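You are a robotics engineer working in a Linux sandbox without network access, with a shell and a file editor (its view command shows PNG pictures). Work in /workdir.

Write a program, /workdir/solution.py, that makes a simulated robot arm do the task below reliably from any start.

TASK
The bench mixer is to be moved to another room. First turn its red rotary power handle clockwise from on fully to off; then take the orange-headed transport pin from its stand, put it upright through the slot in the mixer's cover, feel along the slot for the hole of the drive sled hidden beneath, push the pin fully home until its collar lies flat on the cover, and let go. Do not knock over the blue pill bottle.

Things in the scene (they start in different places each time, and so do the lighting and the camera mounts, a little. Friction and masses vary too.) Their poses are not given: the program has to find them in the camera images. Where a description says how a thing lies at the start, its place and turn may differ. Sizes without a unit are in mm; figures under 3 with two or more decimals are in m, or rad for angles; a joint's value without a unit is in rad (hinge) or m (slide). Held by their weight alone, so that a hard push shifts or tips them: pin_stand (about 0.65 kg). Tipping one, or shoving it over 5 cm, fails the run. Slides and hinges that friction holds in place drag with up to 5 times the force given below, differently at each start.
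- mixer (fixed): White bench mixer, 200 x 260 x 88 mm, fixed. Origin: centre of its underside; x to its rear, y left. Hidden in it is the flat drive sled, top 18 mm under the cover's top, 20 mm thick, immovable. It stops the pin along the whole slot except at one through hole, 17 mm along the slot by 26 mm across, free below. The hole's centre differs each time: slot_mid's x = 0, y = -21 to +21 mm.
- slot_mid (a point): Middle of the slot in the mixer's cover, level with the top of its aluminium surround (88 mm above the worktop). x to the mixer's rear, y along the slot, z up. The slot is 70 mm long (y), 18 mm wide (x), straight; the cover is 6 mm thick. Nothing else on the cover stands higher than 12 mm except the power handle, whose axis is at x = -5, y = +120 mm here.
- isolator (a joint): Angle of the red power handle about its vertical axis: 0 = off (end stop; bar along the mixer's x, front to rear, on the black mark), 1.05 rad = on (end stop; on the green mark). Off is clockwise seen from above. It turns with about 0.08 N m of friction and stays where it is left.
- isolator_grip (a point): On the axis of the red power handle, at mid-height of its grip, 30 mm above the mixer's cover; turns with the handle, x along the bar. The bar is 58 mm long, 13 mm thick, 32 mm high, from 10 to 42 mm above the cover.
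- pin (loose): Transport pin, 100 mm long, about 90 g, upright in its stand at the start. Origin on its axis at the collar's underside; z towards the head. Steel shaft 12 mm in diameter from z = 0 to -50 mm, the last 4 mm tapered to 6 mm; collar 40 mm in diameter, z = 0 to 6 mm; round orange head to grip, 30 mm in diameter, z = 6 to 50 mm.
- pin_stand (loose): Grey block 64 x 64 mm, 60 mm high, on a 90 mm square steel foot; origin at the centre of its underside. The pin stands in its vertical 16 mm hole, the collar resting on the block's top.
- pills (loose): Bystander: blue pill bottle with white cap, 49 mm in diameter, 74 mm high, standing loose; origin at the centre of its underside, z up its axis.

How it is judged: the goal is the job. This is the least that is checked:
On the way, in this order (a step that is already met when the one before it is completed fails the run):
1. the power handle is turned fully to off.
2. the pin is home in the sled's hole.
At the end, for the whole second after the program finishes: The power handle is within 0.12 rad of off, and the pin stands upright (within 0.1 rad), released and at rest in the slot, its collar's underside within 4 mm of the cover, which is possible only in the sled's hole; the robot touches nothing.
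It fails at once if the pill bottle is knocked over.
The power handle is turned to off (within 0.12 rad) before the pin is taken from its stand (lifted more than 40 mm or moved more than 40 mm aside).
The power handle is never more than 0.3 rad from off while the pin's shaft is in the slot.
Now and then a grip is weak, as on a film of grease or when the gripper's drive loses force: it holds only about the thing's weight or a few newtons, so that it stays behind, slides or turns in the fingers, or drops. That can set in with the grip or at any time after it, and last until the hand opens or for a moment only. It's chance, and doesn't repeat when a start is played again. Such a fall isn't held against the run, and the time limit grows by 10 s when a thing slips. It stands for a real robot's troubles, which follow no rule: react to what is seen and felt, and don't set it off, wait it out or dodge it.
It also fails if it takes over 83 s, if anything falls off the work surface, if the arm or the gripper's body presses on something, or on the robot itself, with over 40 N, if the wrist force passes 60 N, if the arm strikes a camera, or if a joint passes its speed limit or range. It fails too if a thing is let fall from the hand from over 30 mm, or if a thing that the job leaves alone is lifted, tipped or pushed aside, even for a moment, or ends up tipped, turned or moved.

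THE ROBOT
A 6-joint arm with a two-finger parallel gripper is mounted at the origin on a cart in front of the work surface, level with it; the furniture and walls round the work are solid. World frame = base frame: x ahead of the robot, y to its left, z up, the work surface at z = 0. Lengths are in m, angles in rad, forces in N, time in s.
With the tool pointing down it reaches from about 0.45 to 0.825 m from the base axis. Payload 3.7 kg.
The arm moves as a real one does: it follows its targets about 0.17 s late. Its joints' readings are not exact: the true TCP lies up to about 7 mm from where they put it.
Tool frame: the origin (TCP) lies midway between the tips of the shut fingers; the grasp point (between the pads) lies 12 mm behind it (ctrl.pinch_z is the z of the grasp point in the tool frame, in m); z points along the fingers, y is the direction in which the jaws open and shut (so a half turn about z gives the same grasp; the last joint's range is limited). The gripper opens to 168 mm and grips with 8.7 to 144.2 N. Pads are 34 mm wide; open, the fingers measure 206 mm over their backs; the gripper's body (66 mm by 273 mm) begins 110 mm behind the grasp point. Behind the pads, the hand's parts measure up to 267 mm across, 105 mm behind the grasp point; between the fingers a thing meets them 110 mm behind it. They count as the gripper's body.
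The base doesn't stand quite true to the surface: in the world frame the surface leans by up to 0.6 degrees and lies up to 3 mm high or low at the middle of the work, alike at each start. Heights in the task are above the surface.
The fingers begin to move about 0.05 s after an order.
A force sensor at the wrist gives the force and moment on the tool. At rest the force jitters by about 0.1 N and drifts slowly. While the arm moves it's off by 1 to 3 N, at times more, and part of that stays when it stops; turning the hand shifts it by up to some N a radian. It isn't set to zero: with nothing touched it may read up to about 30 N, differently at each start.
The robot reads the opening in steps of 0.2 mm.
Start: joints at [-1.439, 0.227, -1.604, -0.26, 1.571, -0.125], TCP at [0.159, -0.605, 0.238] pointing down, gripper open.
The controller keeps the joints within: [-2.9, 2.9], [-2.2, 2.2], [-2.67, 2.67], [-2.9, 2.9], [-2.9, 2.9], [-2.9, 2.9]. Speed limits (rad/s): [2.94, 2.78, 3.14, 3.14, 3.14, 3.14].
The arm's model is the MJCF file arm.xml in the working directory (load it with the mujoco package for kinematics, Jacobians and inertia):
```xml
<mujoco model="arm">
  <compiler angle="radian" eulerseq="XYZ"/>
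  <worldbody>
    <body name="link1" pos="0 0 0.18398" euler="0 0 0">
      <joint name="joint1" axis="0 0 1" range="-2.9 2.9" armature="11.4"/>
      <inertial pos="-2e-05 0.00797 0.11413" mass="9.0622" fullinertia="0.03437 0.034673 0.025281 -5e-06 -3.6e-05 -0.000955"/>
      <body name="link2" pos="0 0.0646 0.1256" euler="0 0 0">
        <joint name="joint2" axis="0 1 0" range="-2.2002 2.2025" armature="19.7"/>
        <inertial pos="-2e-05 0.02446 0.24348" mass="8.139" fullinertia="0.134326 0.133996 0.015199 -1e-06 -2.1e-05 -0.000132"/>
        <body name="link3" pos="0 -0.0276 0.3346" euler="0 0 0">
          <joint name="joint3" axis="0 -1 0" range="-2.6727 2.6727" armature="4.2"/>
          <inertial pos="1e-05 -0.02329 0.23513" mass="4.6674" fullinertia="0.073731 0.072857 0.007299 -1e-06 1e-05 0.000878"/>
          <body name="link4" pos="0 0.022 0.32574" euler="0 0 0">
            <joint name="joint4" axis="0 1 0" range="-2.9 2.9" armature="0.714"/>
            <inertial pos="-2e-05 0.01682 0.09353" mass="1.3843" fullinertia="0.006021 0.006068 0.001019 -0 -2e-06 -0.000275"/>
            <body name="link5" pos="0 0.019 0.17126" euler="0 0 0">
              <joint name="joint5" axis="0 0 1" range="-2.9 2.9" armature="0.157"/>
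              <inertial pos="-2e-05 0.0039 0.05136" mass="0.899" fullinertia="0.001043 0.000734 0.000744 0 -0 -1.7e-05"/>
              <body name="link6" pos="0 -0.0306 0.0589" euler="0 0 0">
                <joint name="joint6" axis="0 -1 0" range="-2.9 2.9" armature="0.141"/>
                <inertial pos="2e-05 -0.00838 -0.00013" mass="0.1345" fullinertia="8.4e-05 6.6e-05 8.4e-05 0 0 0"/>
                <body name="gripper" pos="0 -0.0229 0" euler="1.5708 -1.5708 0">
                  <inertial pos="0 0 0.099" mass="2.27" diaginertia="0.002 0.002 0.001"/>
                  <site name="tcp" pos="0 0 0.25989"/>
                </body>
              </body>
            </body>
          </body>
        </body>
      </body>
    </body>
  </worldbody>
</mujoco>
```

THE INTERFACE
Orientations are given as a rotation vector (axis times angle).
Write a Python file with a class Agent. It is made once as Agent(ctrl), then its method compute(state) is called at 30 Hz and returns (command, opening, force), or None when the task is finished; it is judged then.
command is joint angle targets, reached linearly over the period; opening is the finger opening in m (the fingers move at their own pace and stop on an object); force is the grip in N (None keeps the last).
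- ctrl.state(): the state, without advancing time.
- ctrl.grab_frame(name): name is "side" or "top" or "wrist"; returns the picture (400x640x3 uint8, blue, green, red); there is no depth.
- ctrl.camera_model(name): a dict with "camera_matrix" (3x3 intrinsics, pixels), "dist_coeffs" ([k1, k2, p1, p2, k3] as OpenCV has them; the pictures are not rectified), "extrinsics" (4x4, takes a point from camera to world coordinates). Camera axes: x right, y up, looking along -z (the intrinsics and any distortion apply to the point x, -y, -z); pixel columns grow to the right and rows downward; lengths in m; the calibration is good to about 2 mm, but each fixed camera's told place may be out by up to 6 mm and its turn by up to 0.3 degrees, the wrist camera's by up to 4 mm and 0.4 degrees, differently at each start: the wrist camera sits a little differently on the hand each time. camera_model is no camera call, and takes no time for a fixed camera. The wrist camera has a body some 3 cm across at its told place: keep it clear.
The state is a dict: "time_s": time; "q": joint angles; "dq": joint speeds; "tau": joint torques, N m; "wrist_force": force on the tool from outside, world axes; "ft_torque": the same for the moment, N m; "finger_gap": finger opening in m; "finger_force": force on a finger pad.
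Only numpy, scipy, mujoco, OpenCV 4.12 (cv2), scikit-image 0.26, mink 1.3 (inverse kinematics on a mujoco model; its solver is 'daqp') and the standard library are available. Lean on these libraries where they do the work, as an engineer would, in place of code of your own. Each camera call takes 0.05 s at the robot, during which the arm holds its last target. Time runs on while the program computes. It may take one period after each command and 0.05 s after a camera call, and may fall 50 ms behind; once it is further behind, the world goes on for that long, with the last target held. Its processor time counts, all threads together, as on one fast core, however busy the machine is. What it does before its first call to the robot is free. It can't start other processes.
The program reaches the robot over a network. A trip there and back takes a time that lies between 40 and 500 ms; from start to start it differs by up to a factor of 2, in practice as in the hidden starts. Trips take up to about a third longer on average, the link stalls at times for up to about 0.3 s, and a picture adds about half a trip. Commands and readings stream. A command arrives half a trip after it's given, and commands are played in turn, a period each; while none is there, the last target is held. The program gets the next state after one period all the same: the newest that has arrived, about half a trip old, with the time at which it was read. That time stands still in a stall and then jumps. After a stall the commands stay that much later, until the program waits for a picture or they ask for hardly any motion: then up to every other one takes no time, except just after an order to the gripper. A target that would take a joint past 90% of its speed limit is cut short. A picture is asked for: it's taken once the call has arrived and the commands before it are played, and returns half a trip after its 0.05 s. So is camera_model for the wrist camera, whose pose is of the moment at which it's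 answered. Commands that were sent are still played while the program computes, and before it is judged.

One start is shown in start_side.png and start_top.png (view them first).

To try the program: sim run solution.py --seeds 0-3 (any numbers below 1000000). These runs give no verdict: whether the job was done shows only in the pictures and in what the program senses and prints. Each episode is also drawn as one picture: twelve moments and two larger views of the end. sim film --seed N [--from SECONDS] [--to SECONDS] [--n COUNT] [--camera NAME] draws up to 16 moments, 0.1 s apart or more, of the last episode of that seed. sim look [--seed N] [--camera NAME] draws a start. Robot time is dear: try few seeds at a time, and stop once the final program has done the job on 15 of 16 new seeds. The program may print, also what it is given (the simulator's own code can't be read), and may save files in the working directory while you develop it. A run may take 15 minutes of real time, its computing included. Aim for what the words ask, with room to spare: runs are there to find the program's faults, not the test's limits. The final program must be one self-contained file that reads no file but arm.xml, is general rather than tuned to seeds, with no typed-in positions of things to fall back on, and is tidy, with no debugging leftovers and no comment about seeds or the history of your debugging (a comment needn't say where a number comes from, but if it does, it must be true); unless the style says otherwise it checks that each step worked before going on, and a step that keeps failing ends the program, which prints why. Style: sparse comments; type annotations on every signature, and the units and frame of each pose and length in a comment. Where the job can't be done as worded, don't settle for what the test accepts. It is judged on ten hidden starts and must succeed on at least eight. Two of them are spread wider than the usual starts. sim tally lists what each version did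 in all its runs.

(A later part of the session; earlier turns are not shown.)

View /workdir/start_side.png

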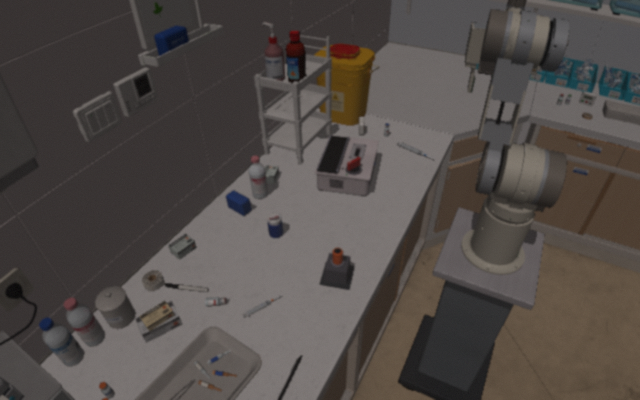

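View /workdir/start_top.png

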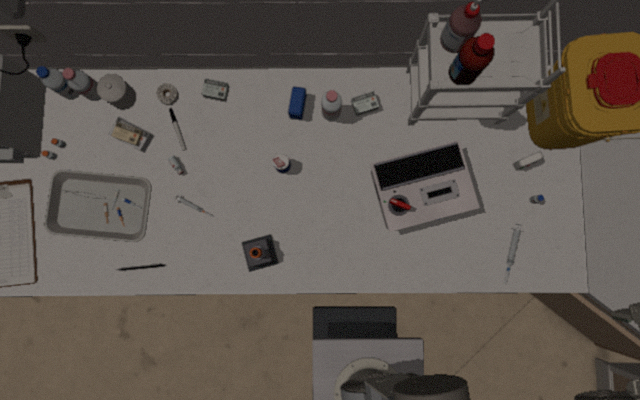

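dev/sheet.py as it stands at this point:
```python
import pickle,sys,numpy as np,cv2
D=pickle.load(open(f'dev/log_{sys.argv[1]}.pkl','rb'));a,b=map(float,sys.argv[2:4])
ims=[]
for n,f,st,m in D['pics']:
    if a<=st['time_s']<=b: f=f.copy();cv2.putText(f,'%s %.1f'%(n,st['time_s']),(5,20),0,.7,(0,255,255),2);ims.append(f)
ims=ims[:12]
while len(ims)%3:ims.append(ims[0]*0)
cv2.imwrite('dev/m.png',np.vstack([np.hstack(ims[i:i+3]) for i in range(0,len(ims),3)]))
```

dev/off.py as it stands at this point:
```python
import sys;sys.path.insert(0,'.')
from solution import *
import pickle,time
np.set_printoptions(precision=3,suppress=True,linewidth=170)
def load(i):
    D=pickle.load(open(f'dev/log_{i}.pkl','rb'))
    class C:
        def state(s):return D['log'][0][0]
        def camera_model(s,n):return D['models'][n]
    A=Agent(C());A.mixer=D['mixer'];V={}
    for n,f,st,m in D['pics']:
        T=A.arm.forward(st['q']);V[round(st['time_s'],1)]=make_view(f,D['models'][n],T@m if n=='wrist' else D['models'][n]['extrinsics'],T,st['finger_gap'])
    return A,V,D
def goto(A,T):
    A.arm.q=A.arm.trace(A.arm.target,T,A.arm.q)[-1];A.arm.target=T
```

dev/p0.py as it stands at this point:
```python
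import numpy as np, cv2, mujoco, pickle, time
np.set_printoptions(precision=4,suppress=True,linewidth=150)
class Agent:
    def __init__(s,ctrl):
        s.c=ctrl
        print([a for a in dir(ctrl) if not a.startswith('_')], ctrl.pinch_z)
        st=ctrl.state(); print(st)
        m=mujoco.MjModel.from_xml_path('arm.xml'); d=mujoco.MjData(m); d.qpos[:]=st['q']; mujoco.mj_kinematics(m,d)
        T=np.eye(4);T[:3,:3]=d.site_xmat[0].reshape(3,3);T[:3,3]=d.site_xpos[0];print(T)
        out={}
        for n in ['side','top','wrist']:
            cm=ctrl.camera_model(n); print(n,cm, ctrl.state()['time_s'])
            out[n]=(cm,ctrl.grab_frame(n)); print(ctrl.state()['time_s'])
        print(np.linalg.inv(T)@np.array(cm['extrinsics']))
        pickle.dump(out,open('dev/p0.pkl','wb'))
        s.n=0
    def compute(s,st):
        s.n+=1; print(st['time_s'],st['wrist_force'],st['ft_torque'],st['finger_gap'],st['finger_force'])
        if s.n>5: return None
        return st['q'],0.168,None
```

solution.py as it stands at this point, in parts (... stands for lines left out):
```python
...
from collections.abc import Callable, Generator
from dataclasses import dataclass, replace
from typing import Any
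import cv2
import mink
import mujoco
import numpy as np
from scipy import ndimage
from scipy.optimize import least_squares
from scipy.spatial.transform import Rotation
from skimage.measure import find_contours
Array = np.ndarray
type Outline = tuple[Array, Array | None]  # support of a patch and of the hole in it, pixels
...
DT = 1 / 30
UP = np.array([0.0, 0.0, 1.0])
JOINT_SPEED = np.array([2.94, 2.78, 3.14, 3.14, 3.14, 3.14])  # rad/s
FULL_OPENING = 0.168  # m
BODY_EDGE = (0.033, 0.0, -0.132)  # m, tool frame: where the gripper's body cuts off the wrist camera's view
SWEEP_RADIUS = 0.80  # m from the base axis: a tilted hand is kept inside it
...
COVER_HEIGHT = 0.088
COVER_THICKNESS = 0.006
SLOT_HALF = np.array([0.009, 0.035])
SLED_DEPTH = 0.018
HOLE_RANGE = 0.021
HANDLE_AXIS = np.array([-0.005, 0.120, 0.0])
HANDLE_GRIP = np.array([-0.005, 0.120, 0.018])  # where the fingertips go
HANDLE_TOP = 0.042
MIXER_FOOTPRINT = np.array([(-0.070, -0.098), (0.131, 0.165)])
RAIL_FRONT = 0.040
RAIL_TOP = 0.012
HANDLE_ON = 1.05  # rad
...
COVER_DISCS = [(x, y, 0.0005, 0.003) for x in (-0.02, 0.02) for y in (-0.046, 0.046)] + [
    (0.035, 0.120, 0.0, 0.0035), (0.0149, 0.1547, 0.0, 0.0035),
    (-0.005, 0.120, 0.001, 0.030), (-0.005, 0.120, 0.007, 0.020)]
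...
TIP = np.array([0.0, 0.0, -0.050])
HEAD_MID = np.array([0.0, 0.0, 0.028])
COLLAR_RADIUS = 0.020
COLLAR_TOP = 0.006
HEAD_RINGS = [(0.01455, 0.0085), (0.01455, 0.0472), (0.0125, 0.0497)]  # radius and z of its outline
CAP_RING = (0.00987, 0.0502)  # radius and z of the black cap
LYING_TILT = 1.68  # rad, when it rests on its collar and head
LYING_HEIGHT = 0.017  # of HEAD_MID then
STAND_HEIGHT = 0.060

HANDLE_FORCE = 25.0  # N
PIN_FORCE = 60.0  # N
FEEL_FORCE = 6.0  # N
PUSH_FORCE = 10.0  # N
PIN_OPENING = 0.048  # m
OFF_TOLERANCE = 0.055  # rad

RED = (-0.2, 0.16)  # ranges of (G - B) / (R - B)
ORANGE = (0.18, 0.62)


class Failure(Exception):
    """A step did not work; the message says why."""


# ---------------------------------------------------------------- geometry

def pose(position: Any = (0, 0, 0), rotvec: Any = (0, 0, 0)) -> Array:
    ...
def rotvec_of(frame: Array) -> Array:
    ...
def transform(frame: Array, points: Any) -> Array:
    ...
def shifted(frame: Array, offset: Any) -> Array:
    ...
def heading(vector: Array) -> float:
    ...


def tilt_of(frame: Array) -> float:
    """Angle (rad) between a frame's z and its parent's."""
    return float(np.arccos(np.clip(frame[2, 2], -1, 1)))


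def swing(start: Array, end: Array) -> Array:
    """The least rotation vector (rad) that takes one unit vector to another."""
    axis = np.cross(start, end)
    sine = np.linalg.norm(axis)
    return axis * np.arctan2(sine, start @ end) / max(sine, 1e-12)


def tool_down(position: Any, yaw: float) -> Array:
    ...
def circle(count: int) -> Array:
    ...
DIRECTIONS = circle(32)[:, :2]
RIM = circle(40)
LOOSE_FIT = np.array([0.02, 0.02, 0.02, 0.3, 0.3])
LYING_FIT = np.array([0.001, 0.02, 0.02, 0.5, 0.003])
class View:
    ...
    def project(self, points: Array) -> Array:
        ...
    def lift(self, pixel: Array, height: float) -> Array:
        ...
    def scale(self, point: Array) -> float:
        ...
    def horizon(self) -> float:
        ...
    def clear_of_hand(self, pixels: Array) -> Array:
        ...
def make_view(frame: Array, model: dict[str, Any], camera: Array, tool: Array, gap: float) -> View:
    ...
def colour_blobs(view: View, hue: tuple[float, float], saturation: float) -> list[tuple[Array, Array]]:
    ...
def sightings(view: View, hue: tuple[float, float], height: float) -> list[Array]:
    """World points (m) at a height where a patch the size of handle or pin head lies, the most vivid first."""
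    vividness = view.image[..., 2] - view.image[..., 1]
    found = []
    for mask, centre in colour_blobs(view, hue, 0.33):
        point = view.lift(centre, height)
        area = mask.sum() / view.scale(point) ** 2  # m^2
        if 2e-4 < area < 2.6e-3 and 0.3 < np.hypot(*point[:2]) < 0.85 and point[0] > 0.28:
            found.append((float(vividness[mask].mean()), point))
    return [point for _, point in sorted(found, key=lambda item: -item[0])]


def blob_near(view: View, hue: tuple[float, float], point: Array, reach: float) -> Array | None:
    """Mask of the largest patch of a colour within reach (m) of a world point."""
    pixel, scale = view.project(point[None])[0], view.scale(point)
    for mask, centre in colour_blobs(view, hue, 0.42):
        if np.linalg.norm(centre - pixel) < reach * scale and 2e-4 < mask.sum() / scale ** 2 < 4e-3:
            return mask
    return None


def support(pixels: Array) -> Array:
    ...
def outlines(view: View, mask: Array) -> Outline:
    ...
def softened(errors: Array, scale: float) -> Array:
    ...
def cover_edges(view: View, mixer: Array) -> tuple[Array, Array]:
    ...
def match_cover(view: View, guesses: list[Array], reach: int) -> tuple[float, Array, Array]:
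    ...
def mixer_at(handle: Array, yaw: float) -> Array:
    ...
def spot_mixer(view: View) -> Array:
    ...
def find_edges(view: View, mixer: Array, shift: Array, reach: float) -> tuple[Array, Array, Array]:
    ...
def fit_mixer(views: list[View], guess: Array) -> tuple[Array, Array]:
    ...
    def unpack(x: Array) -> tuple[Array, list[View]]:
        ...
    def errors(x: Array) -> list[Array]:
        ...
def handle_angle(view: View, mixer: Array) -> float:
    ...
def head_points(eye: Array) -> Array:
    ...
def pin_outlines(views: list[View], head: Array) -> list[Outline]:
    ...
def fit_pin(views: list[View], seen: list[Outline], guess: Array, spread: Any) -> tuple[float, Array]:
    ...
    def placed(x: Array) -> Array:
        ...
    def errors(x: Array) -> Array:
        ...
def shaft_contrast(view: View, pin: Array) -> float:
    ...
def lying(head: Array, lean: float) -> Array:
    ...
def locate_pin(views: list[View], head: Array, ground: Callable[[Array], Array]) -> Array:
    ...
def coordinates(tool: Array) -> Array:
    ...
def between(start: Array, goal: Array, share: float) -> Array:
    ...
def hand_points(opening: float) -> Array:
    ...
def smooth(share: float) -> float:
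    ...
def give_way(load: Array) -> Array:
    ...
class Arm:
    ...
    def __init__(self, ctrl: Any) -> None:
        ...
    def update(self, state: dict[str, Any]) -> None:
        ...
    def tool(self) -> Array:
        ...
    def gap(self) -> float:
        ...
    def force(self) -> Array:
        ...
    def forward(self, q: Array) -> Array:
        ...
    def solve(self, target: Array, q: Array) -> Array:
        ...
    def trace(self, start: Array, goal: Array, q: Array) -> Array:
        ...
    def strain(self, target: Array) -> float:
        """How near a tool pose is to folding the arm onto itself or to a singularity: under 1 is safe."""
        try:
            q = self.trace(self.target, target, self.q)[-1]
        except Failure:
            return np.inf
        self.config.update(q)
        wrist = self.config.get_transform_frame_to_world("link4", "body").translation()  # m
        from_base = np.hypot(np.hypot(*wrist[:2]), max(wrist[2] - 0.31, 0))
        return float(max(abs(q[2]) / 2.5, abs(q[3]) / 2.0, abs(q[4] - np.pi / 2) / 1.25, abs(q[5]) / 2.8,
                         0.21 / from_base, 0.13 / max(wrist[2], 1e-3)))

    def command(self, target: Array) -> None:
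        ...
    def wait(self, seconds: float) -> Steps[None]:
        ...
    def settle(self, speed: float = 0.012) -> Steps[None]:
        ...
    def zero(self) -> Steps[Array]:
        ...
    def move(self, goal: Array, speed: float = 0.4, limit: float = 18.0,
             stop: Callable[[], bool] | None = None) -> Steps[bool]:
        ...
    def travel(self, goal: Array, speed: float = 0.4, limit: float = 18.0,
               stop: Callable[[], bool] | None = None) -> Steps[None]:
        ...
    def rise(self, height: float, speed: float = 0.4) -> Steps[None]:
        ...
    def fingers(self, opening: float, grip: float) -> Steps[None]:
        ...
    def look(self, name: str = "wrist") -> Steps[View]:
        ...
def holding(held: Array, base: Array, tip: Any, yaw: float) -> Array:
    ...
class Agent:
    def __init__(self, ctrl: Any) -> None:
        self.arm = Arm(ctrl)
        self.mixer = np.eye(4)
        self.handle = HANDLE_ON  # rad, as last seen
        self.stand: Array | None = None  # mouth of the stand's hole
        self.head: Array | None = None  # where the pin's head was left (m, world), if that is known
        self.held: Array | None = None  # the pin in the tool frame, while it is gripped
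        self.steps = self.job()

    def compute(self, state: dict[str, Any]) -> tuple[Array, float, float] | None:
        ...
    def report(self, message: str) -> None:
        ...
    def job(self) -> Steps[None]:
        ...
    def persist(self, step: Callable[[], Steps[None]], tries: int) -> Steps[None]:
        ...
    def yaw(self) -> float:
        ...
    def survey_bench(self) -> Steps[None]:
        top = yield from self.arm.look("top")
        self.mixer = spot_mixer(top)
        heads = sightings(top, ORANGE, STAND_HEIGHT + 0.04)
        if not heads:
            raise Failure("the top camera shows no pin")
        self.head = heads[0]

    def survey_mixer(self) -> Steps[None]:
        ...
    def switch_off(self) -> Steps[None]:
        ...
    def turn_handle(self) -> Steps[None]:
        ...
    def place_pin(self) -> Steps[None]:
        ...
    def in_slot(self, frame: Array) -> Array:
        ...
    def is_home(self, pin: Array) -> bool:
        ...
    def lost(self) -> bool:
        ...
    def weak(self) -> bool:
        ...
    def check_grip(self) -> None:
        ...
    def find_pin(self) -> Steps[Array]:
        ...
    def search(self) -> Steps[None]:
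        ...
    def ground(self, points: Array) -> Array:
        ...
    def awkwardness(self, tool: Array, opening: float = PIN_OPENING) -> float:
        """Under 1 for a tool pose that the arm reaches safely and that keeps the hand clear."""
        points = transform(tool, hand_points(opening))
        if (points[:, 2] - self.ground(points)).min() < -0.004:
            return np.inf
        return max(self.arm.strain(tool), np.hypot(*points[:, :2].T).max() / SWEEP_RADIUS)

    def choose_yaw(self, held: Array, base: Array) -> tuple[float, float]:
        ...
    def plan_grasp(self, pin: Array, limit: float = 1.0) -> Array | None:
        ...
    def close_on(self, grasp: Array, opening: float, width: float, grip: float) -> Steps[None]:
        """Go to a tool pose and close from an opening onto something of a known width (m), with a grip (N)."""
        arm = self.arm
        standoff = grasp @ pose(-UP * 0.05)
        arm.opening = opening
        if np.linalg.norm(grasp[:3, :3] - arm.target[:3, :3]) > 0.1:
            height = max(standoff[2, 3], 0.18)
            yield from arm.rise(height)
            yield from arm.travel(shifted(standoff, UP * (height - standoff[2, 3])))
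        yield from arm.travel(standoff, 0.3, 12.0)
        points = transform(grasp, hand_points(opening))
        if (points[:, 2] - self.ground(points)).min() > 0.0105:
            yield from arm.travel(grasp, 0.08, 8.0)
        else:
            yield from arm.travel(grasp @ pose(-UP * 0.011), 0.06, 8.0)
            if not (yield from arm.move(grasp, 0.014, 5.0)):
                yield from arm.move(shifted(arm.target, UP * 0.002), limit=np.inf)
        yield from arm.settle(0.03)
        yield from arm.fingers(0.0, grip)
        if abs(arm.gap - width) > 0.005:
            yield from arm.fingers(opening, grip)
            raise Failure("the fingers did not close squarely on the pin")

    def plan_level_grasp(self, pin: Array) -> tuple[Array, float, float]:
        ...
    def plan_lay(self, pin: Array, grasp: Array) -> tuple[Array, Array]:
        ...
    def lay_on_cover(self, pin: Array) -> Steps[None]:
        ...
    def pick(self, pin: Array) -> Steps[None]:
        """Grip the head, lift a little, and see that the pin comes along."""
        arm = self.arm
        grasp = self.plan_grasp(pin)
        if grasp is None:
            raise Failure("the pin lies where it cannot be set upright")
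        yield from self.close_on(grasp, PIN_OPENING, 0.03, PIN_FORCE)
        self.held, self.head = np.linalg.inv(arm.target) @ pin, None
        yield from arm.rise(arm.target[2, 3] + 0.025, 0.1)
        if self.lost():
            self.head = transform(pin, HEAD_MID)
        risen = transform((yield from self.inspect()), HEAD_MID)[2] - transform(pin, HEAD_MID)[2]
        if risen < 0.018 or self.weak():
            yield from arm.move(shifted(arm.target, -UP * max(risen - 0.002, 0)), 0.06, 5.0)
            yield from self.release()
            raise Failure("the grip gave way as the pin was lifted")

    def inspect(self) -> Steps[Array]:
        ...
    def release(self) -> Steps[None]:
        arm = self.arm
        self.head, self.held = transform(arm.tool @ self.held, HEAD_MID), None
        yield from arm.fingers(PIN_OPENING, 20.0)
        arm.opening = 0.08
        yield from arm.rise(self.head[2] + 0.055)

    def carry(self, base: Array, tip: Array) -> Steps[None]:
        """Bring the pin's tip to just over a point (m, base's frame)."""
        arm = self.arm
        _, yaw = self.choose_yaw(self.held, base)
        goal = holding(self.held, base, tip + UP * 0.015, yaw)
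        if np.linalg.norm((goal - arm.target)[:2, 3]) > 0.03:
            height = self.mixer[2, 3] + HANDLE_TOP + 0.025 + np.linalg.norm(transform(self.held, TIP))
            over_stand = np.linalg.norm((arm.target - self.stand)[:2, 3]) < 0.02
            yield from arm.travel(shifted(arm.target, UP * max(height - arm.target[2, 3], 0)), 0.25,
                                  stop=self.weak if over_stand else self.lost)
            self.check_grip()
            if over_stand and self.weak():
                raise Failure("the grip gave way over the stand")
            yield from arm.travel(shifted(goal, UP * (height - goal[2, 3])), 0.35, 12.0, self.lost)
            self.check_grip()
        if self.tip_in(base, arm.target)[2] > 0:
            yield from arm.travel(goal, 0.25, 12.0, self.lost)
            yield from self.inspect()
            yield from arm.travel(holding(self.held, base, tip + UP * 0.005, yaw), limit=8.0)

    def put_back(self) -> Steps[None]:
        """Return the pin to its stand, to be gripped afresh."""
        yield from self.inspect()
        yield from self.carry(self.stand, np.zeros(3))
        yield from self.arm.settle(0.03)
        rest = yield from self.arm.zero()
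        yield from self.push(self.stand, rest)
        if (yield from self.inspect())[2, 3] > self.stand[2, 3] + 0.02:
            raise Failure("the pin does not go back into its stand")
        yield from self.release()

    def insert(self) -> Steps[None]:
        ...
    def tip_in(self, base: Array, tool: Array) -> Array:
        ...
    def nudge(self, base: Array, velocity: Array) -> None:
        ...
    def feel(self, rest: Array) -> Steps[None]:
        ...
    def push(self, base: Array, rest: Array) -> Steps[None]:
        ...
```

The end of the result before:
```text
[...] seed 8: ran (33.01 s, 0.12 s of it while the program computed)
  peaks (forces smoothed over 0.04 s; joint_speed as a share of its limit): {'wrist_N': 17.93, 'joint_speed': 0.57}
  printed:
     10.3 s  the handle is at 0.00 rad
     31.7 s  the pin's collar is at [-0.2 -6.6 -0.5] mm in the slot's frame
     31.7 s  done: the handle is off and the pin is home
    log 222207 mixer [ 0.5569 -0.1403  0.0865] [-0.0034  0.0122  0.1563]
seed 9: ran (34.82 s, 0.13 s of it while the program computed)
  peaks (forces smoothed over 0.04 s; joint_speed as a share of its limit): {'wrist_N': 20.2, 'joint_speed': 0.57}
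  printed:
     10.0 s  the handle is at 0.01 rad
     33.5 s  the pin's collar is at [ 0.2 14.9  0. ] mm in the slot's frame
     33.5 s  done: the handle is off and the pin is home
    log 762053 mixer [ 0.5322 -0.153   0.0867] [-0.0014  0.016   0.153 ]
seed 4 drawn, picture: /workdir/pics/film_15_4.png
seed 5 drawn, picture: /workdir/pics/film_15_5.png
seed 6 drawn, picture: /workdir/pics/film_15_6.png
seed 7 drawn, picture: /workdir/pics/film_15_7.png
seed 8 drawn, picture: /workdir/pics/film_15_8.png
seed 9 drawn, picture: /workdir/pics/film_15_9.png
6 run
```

```bash
cd /workdir; python - <<'E'
s=open('solution.py').read()
def rep(a,b):
    global s
    assert a in s,a
    s=s.replace(a,b)
def cut(a,b,new):
    global s
    i=s.index(a);j=s.index(b,i);s=s[:i]+new+s[j:]
cut("        yield from arm.rise(arm.target[2, 3] + 0.025, 0.1)","            yield from self.release()\n            raise Failure(\"the grip gave",'''        way_out = pin[:3, 2] if 0.12 < tilt_of(pin) < 1.1 else UP
        yield from arm.travel(shifted(arm.target, 0.025 * way_out), 0.1, 25.0)
        if self.lost():
            self.head = transform(pin, HEAD_MID)
        risen = (transform((yield from self.inspect()), HEAD_MID) - transform(pin, HEAD_MID)) @ way_out
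        if risen < 0.018 or self.weak():
            yield from arm.move(shifted(arm.target, -way_out * max(risen - 0.002, 0)), 0.04, 5.0)
''')
rep("if np.linalg.norm((goal - arm.target)[:2, 3]) > 0.03:","if np.linalg.norm((goal - arm.target)[:2, 3]) > 0.01 or turn_between(goal, arm.target) > 0.1:")
rep("if np.linalg.norm(grasp[:3, :3] - arm.target[:3, :3]) > 0.1:","if turn_between(grasp, arm.target) > 0.1:")
rep("def swing(",'''def turn_between(first: Array, second: Array) -> float:
    """Angle (rad) between the orientations of two poses."""
    return float(np.linalg.norm(rotvec_of(np.linalg.inv(first) @ second)))


def swing(''')
open('solution.py','w').write(s)
E
cat > dev/fault.txt <<'E'
_c2=Agent.compute
def _fc(s,st):
    r=_c2(s,st)
    if r is None: return r
    q,o,f=r;t=st['time_s'];d=s._log[-1][3]
    if not hasattr(s,'_t'):
        loc=s.in_slot(s.arm.target)[:3,3];h=s.held is not None
        if {'handle':o==0 and not h and st['finger_force']>10,'feel':d is not None and d[1][2]<-.004,'slide':d is not None and d[1][1]>-.019 and d[2][2]>3,
            'carry':h and loc[2]>.11 and loc[1]<.2,'slot':h and abs(loc[1])<.03 and loc[2]<.085,'stand':h and s.arm.target[2,3]>.135}[MODE]:
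            s._t=t;s._n=0;print('FAULT',MODE,t)
    elif not hasattr(s,'_u'):
        s._n+=1
        if o>0 or s._n>{'carry':4,'slot':10,'stand':8}.get(MODE,1e9): s._u=1
        else: o={'handle':.03,'slot':.04}.get(MODE,.0306)
    return q,o,f
Agent.compute=_fc
E
i=10; for m in handle feel carry slot; do (cat solution.py dev/wrap.txt dev/fault.txt; echo "MODE='$m'") > dev/run_$m.py; sim run dev/run_$m.py --seeds $i; i=$((i+1)); done
```

```text
seed 10: ran (35.58 s, 0.12 s of it while the program computed)
  peaks (forces smoothed over 0.04 s; joint_speed as a share of its limit): {'wrist_N': 11.49, 'joint_speed': 0.57}
  printed:
    FAULT handle 6.3833
       [7.35 weak=True ff 5.5 gap 0.0301]
       [8.28 weak=False ff 6.9 gap 0.0301]
      9.9 s  switch_off: the handle is still 0.44 rad from off
     14.9 s  the handle is at 0.01 rad
     34.3 s  the pin's collar is at [  0.4 -17.7  -2. ] mm in the slot's frame
     34.3 s  done: the handle is off and the pin is home
    log 812424 mixer [ 0.5159 -0.1358  0.0839] [-0.0049  0.012  -0.2215]
seed 10 drawn, picture: /workdir/pics/film_16_10.png
1 run
seed 11: ran (35.41 s, 0.11 s of it while the program computed)
  peaks (forces smoothed over 0.04 s; joint_speed as a share of its limit): {'wrist_N': 11.92, 'joint_speed': 0.56}
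  printed:
      9.9 s  the handle is at 0.01 rad
    FAULT feel 21.2583
       [21.43 weak=True ff 26.0 gap 0.0293]
       [21.49 weak=False ff 0.0 gap 0.0303]
       [22.02 weak=True ff 0.0 gap 0.0307]
       [22.06 weak=False ff 0.0 gap 0.0307]
       [22.12 weak=True ff 0.0 gap 0.0307]
       [22.16 weak=False ff 0.0 gap 0.0307]
       [22.29 weak=True ff 0.0 gap 0.0307]
       [22.32 weak=False ff 0.0 gap 0.0307]
       [22.36 weak=True ff 0.0 gap 0.0307]
       [22.39 weak=False ff 0.0 gap 0.0307]
       [22.43 weak=True ff 0.0 gap 0.0307]
       [22.46 weak=False ff 0.0 gap 0.0307]
       [22.49 weak=True ff 0.0 gap 0.0307]
       [22.52 weak=False ff 0.0 gap 0.0307]
       [22.56 weak=True ff 0.0 gap 0.0307]
       [22.59 weak=False ff 0.0 gap 0.0307]
       [22.62 weak=True ff 0.0 gap 0.0307]
       [28.26 weak=False ff 0.0 gap 0.0307]
       [28.32 weak=True ff 0.2 gap 0.0307]
       [28.43 weak=False ff 0.0 gap 0.0307]
       [31.69 weak=True ff 0.0 gap 0.0307]
       [32.25 weak=False ff 5.3 gap 0.0307]
     34.1 s  the pin's collar is at [-0.2 16.5 -2.7] mm in the slot's frame
     34.1 s  done: the handle is off and the pin is home
    log 871643 mixer [ 0.487  -0.216   0.0846] [-0.0024  0.0154 -0.2966]
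seed 11 drawn, picture: /workdir/pics/film_17_11.png
1 run
seed 12: ran (60.24 s, 0.48 s of it while the program computed)
  peaks (forces smoothed over 0.04 s; joint_speed as a share of its limit): {'wrist_N': 11.51, 'joint_speed': 0.59}
  printed:
      9.7 s  the handle is at 0.01 rad
    FAULT carry 17.8333
       [17.97 weak=True ff 26.0 gap 0.0293]
       [18.03 weak=False ff 0.0 gap 0.0303]
     18.2 s  place_pin: the pin slipped out of the fingers
     58.9 s  the pin's collar is at [  0.1 -11.5  -1.8] mm in the slot's frame
     58.9 s  done: the handle is off and the pin is home
    log 183894 mixer [ 0.6031 -0.0912  0.0878] [-0.0043  0.0165 -0.2079]
seed 12 drawn, picture: /workdir/pics/film_18_12.png
1 run
seed 13: ran (63.79 s, 0.47 s of it while the program computed)
  peaks (forces smoothed over 0.04 s; joint_speed as a share of its limit): {'wrist_N': 13.4, 'joint_speed': 0.59}
  printed:
     10.1 s  the handle is at -0.01 rad
    FAULT slot 19.2
       [19.37 weak=True ff 26.0 gap 0.0293]
       [19.40 weak=False ff 0.0 gap 0.0317]
     19.9 s  place_pin: the pin slipped out of the fingers
     62.4 s  the pin's collar is at [ 1.1 18.6  0.1] mm in the slot's frame
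     62.4 s  done: the handle is off and the pin is home
    log 365194 mixer [ 0.5649 -0.0734  0.0875] [-0.0076  0.0132 -0.1573]
seed 13 drawn, picture: /workdir/pics/film_19_13.png
1 run
```

View /workdir/pics/film_19_13.png

```bash
cd /workdir; python dev/sheet.py 183894 18 62; cp dev/m.png dev/m2.png; python dev/sheet.py 365194 19 64
```

View /workdir/dev/m.png

View /workdir/pics/film_18_12.png

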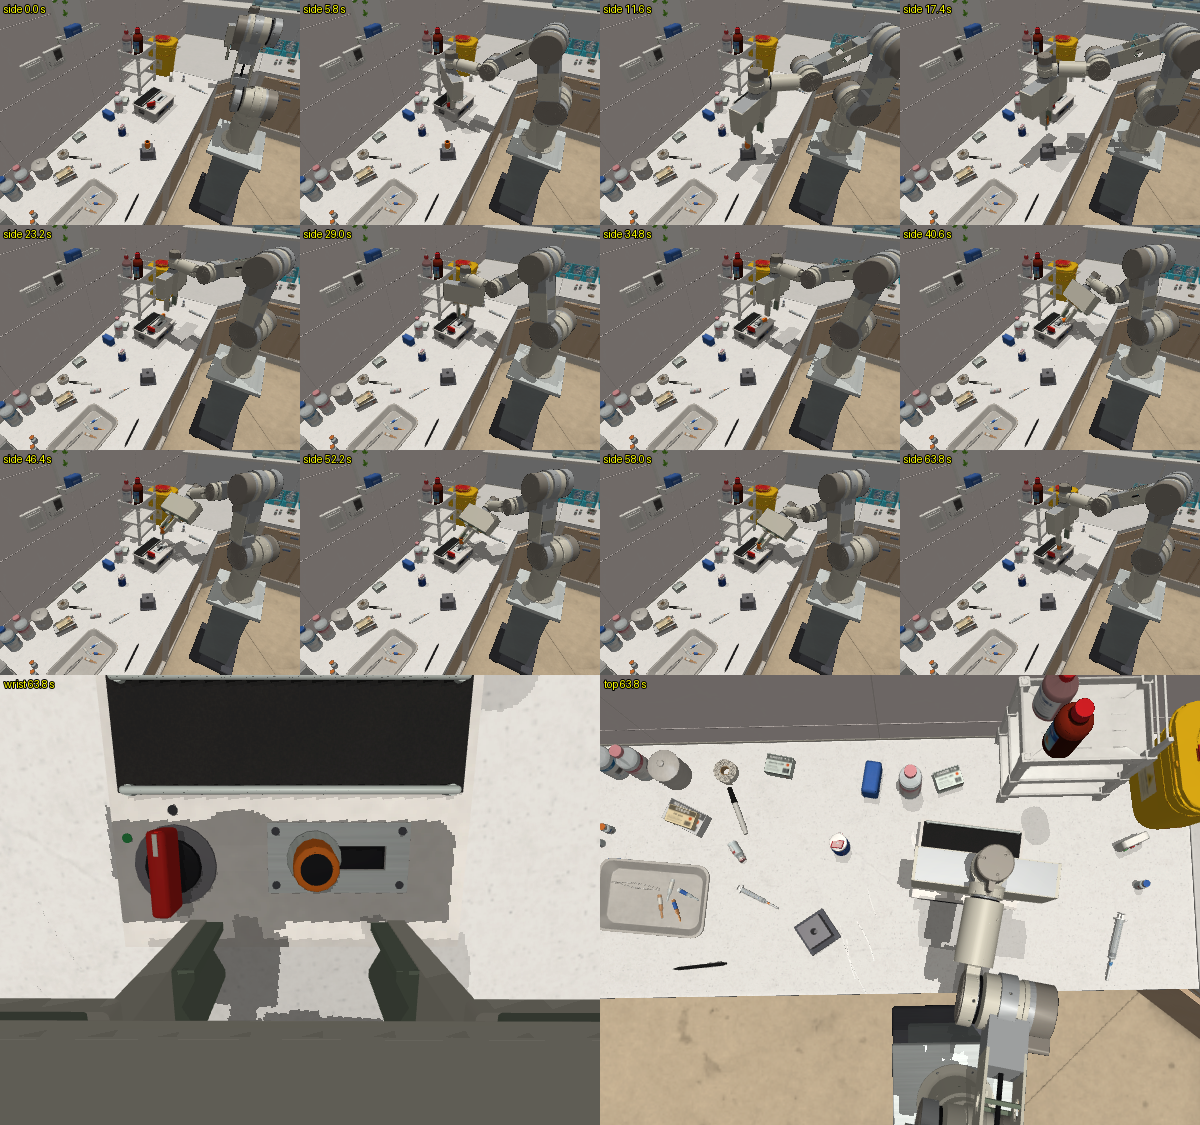

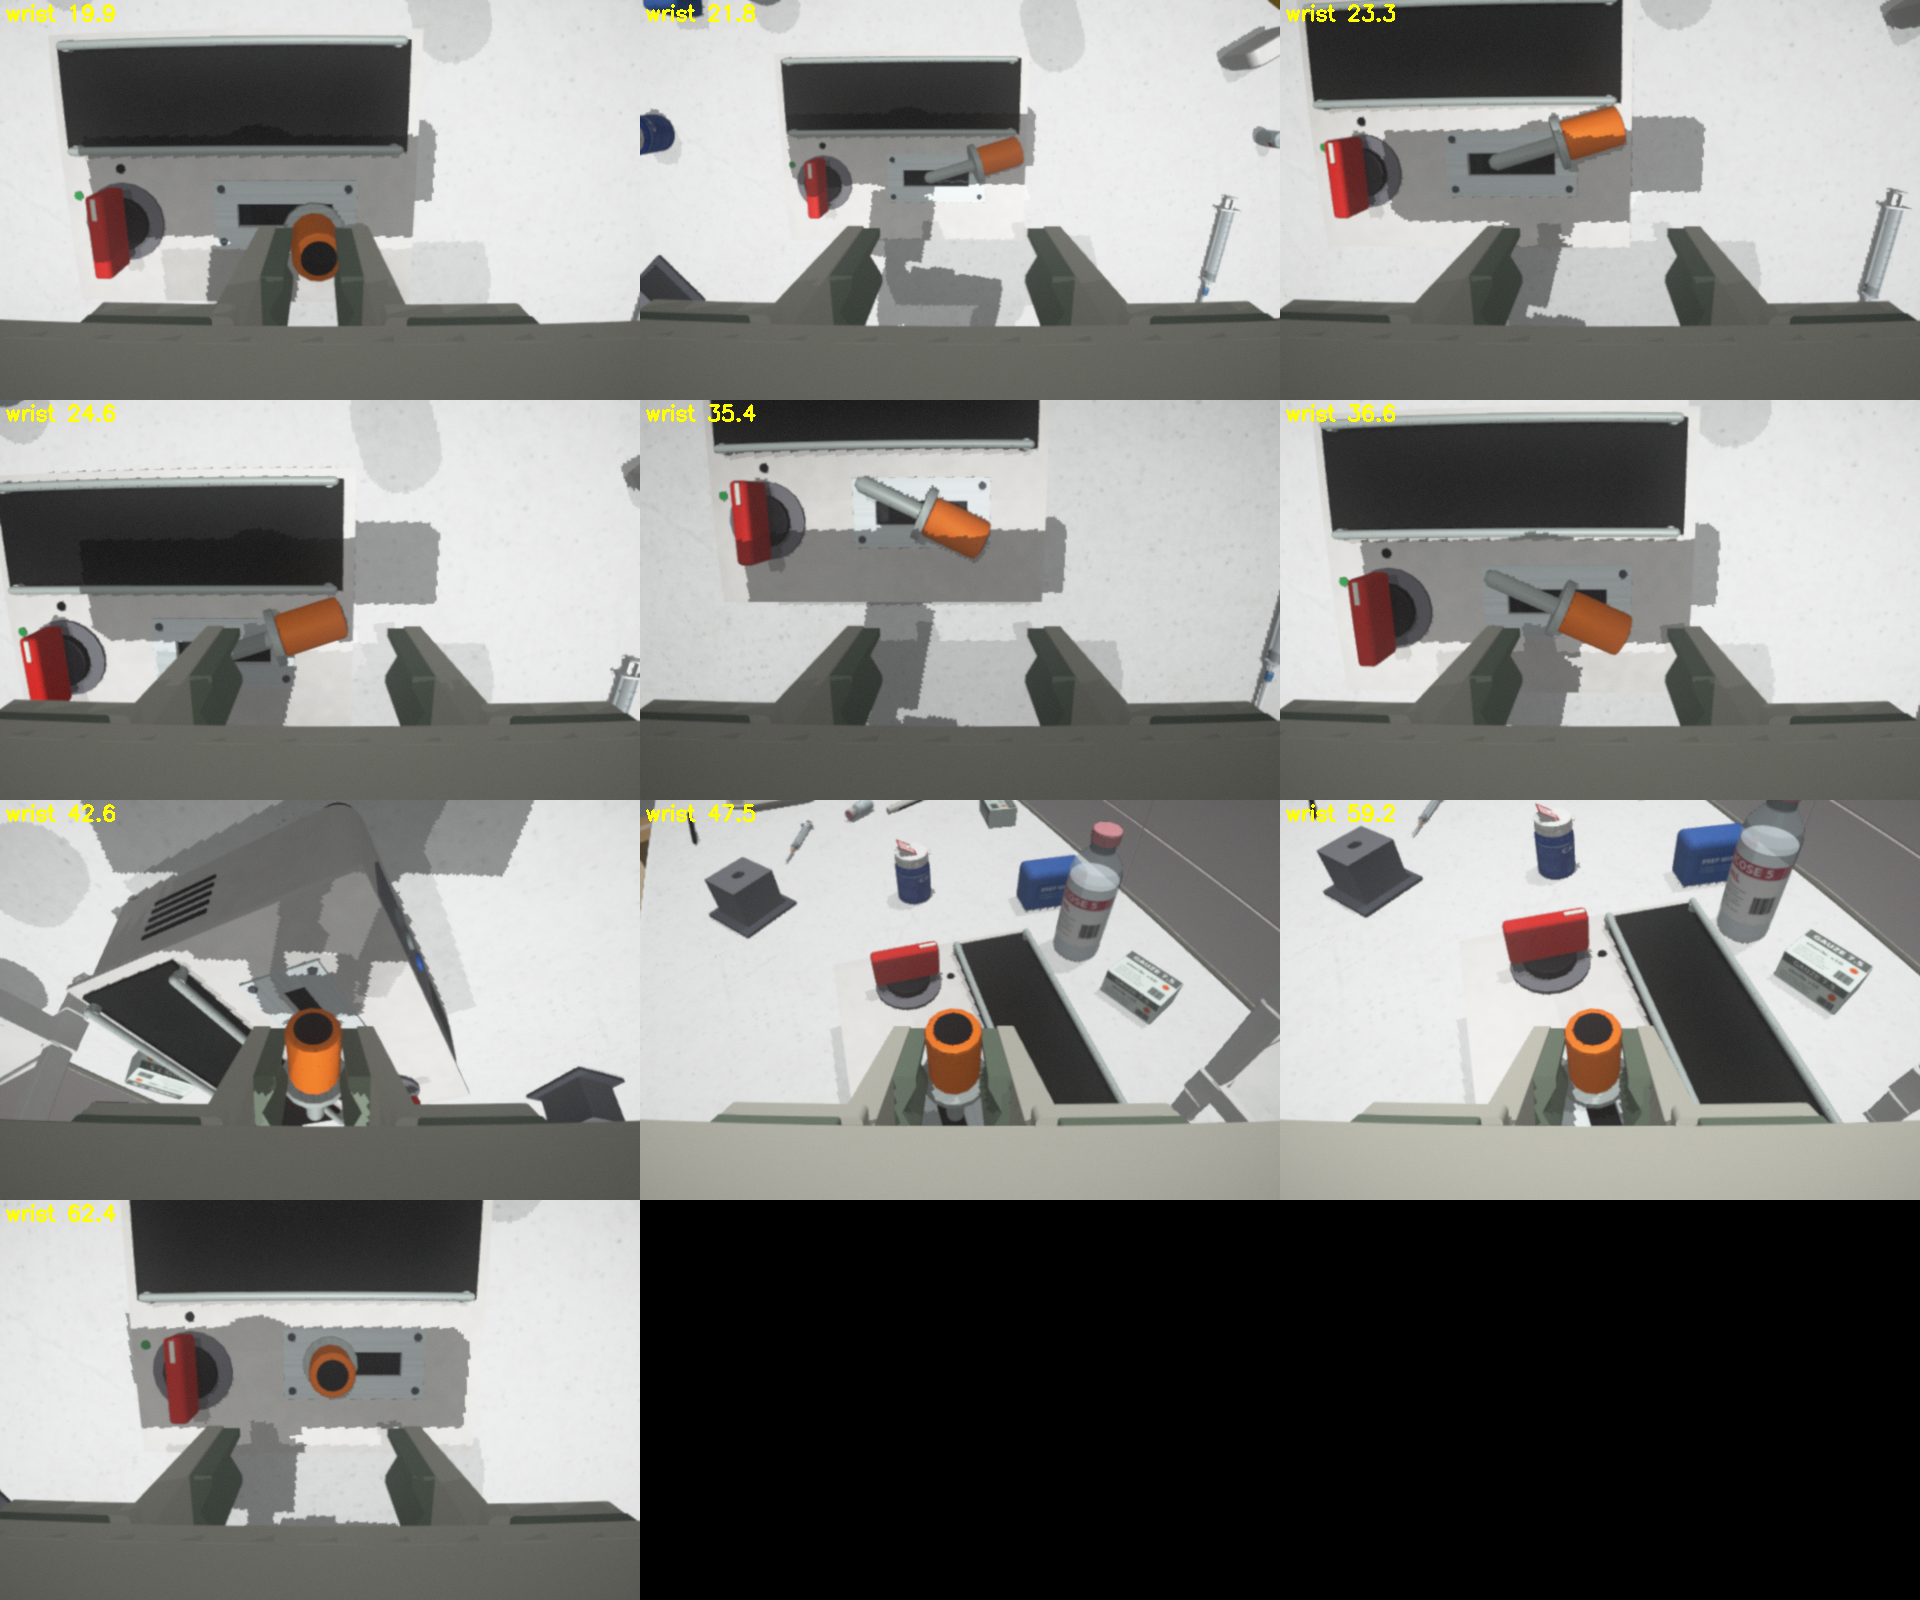

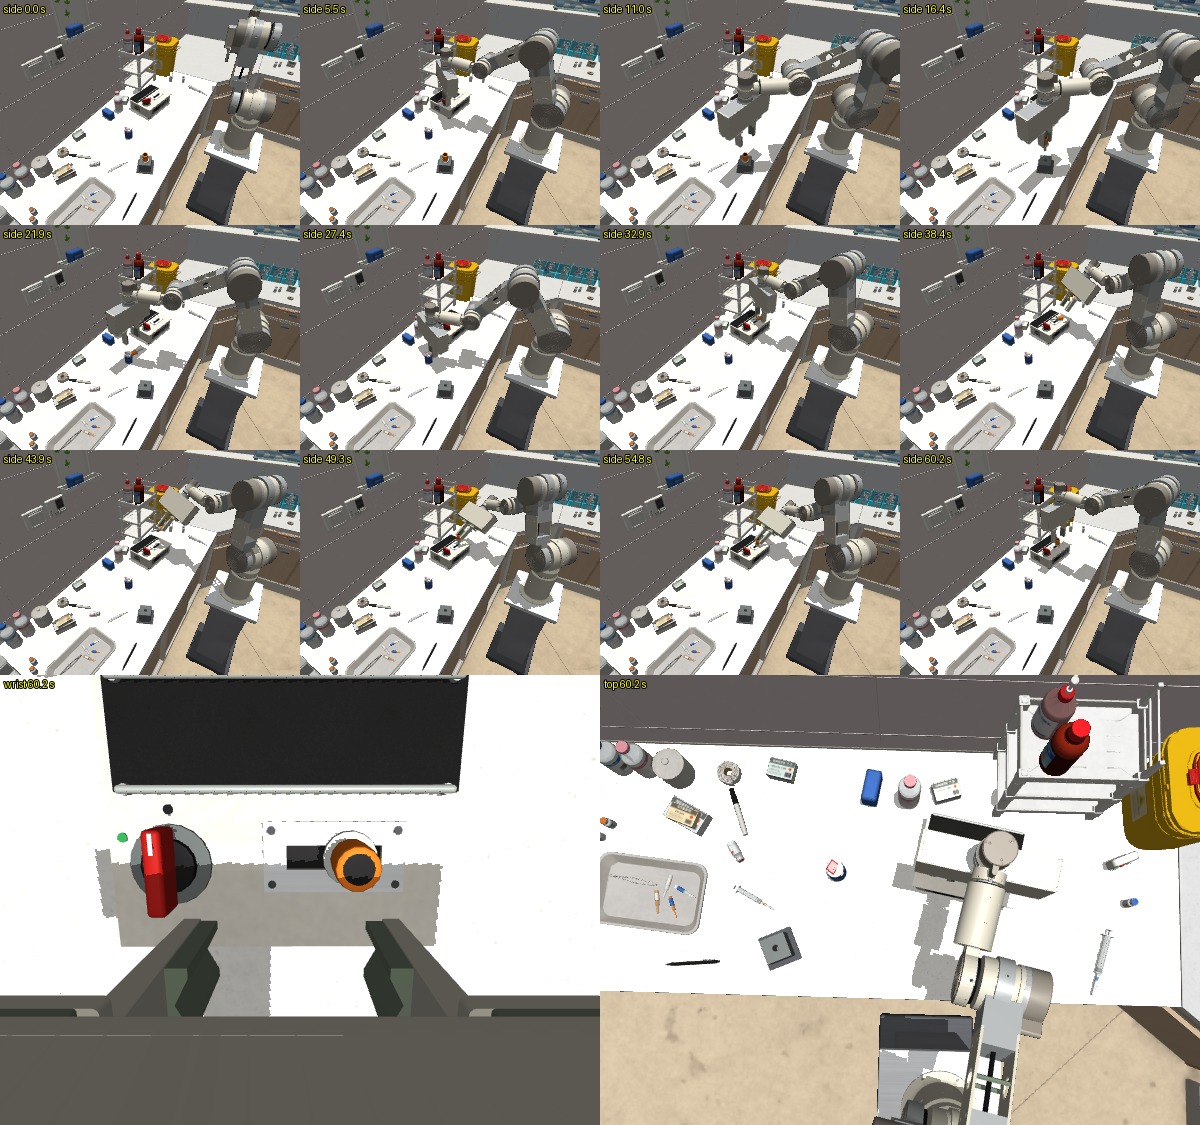

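```bash
cd /workdir; python - <<'E'
s=open('solution.py').read()
def rep(a,b):
    global s
    assert a in s,a
    s=s.replace(a,b)
rep("ORANGE = (0.18, 0.62)\n","ORANGE = (0.18, 0.62)\nBLUE = (0.0, 0.7)  # with red and blue swapped\n")
rep("HANDLE_FORCE =","BOTTLE_RADIUS = 0.033  # m, with a margin\nBOTTLE_HEIGHT = 0.095  # m, with a margin\n\nHANDLE_FORCE =")
rep("def blob_near(",'''def spot_bottles(view: View) -> list[Array]:
    """Axes (m, world) of the blue things that the side camera shows."""
    fronts = sightings(replace(view, image=view.image[..., ::-1]), BLUE, 0.028)
    rays = [(front - view.camera[:3, 3]) * (1, 1, 0) for front in fronts]
    return [front + 0.015 * ray / np.linalg.norm(ray) for front, ray in zip(fronts, rays)]


def blob_near(''')
rep("where a patch the size of handle or pin head lies","where a hand-sized or smaller patch lies")
rep("        self.head = heads[0]\n","        self.head = heads[0]\n        self.bottles = spot_bottles((yield from self.arm.look(\"side\")))\n")
rep("        self.steps = self.job()","        self.bottles: list[Array] = []  # m, world\n        self.steps = self.job()")
rep("""            return np.inf
        return max(self.arm.strain""","""            return np.inf
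        low = points[points[:, 2] < BOTTLE_HEIGHT, :2]
        if any((np.linalg.norm(low - bottle[:2], axis=1) < BOTTLE_RADIUS).any() for bottle in self.bottles):
            return np.inf
        return max(self.arm.strain""")
rep("        arm.opening = 0.08\n        yield from arm.rise(self.head[2] + 0.055)","        yield from arm.rise(self.head[2] + 0.055)")
open('solution.py','w').write(s)
E
cat > dev/t6.py <<'E'
from off import *
import glob,solution
o=pickle.load(open('dev/p0.pkl','rb'));cm=o['side'][0]
for f in [o['side'][1]]+[cv2.imread(f) for f in ['start_side.png','pics/look_1.png','pics/look_2.png','pics/look_3.png']]:print(spot_bottles(make_view(f,cm,cm['extrinsics'],np.eye(4),0)))
cm=o['top'][0];v=make_view(o['top'][1],cm,cm['extrinsics'],np.eye(4),0);print(v.lift(np.array([170+291/3,110+98/3]),.074))
for f in sorted(glob.glob('dev/log_*.pkl')):
    i=f[8:-4];A,V,D=load(i);W=[v for v in V.values() if v.camera[2,3]<.8];T=list(V.values())[0]
    g=spot_mixer(T);M,c=fit_mixer(W[:2],g);n=[]
    for v in W[:2]:
        v=replace(v,camera=v.camera@c);p,px,nn=find_edges(v,M,np.zeros(2),2.);e=((v.project(transform(M,p))-px)*nn).sum(1);n.append(int((abs(e-.35)<.8).sum()))
    d=[x[3] for x in D['log'] if x[3] is not None];ct=[x for x in d if x[2][2]>3]
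    print(i,n,(M-g)[:3,3]*1e3,round(rotvec_of(M)[2]-rotvec_of(g)[2],3),c[:3,3]*1e3,round(handle_angle(v,M),2),ct[0][1][2]*1e3 if ct else '',np.abs([x[2] for x in d]).max(0) if d else '')
E
python dev/t6.py
```

```text
[array([0.71 , 0.306, 0.028])]
[array([0.637, 0.227, 0.028])]
[array([0.575, 0.405, 0.028])]
[array([0.62 , 0.438, 0.028])]
[array([0.635, 0.373, 0.028])]
[0.716 0.294 0.074]
183894 [124, 128] [-4.653 -5.982 -0.234] -0.017 [ 0.963 -0.764 -0.183] 1.0 -17.273306193333735 [ 3.199  2.83  12.239]
214505 [130, 134] [-9.768 -0.553 -1.485] -0.02 [-0.087  1.72   0.498] 0.91 -15.959365778068863 [ 1.611  2.963 11.09 ]
214719 [109, 120] [ -0.051 -10.226  -1.541] -0.0 [2.202 1.321 0.398] 1.01  
214911 [109, 121] [ -0.052 -10.244  -1.579] -0.001 [2.142 1.594 0.468] 1.02  
214986 [132, 126] [-6.167  3.574 -1.222] -0.013 [0.048 0.272 0.119] 0.9  
222207 [116, 125] [-3.917 -0.534 -1.464] -0.013 [1.057 1.124 0.345] 1.04 -16.09926723611478 [ 4.403  5.045 14.616]
253828 [107, 127] [ 2.865 -3.566 -5.558] -0.01 [ 0.704 -0.347  0.143] 1.01 -16.696890593831608 [ 2.84   3.678 15.244]
266590 [115, 128] [-7.346 -0.489 -0.725] -0.014 [0.509 0.324 0.111] 0.94 -16.70364496388238 [ 3.76   3.343 12.363]
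31324 [109, 132] [-6.102  1.887  0.009] -0.017 [-0.084  0.568  0.143] 0.99 -16.82981880879867 [ 2.698  2.643 14.579]
365194 [118, 122] [-8.508 -3.393 -0.472] 0.004 [-1.317 -0.499 -0.106] 0.93 -17.059049439133446 [ 4.709  2.777 13.95 ]
762053 [97, 114] [-12.701  -4.903  -1.307] -0.016 [-1.152 -0.516 -0.076] 0.96 -16.261401359884097 [ 5.76   9.719 14.433]
812424 [123, 131] [-6.576 -4.073 -4.118] -0.031 [2.451 1.467 0.542] 0.94 -17.22315915554623 [ 2.27   2.731 11.734]
871643 [126, 129] [ 1.719 -0.508 -3.433] -0.016 [-0.985  2.295  0.723] 1.05 -23.211007073868384 [ 1.916  3.318 11.33 ]
874661 [122, 129] [-11.006  -2.11   -3.161] -0.011 [-0.632  2.104  0.664] 0.96 -16.415646577120953 [2.551 2.25  9.97 ]
966744 [119, 126] [-3.16  -2.232 -3.982] -0.015 [-0.392 -2.118 -0.372] 0.98 -16.945326047743716 [ 3.12   2.844 10.694]
```

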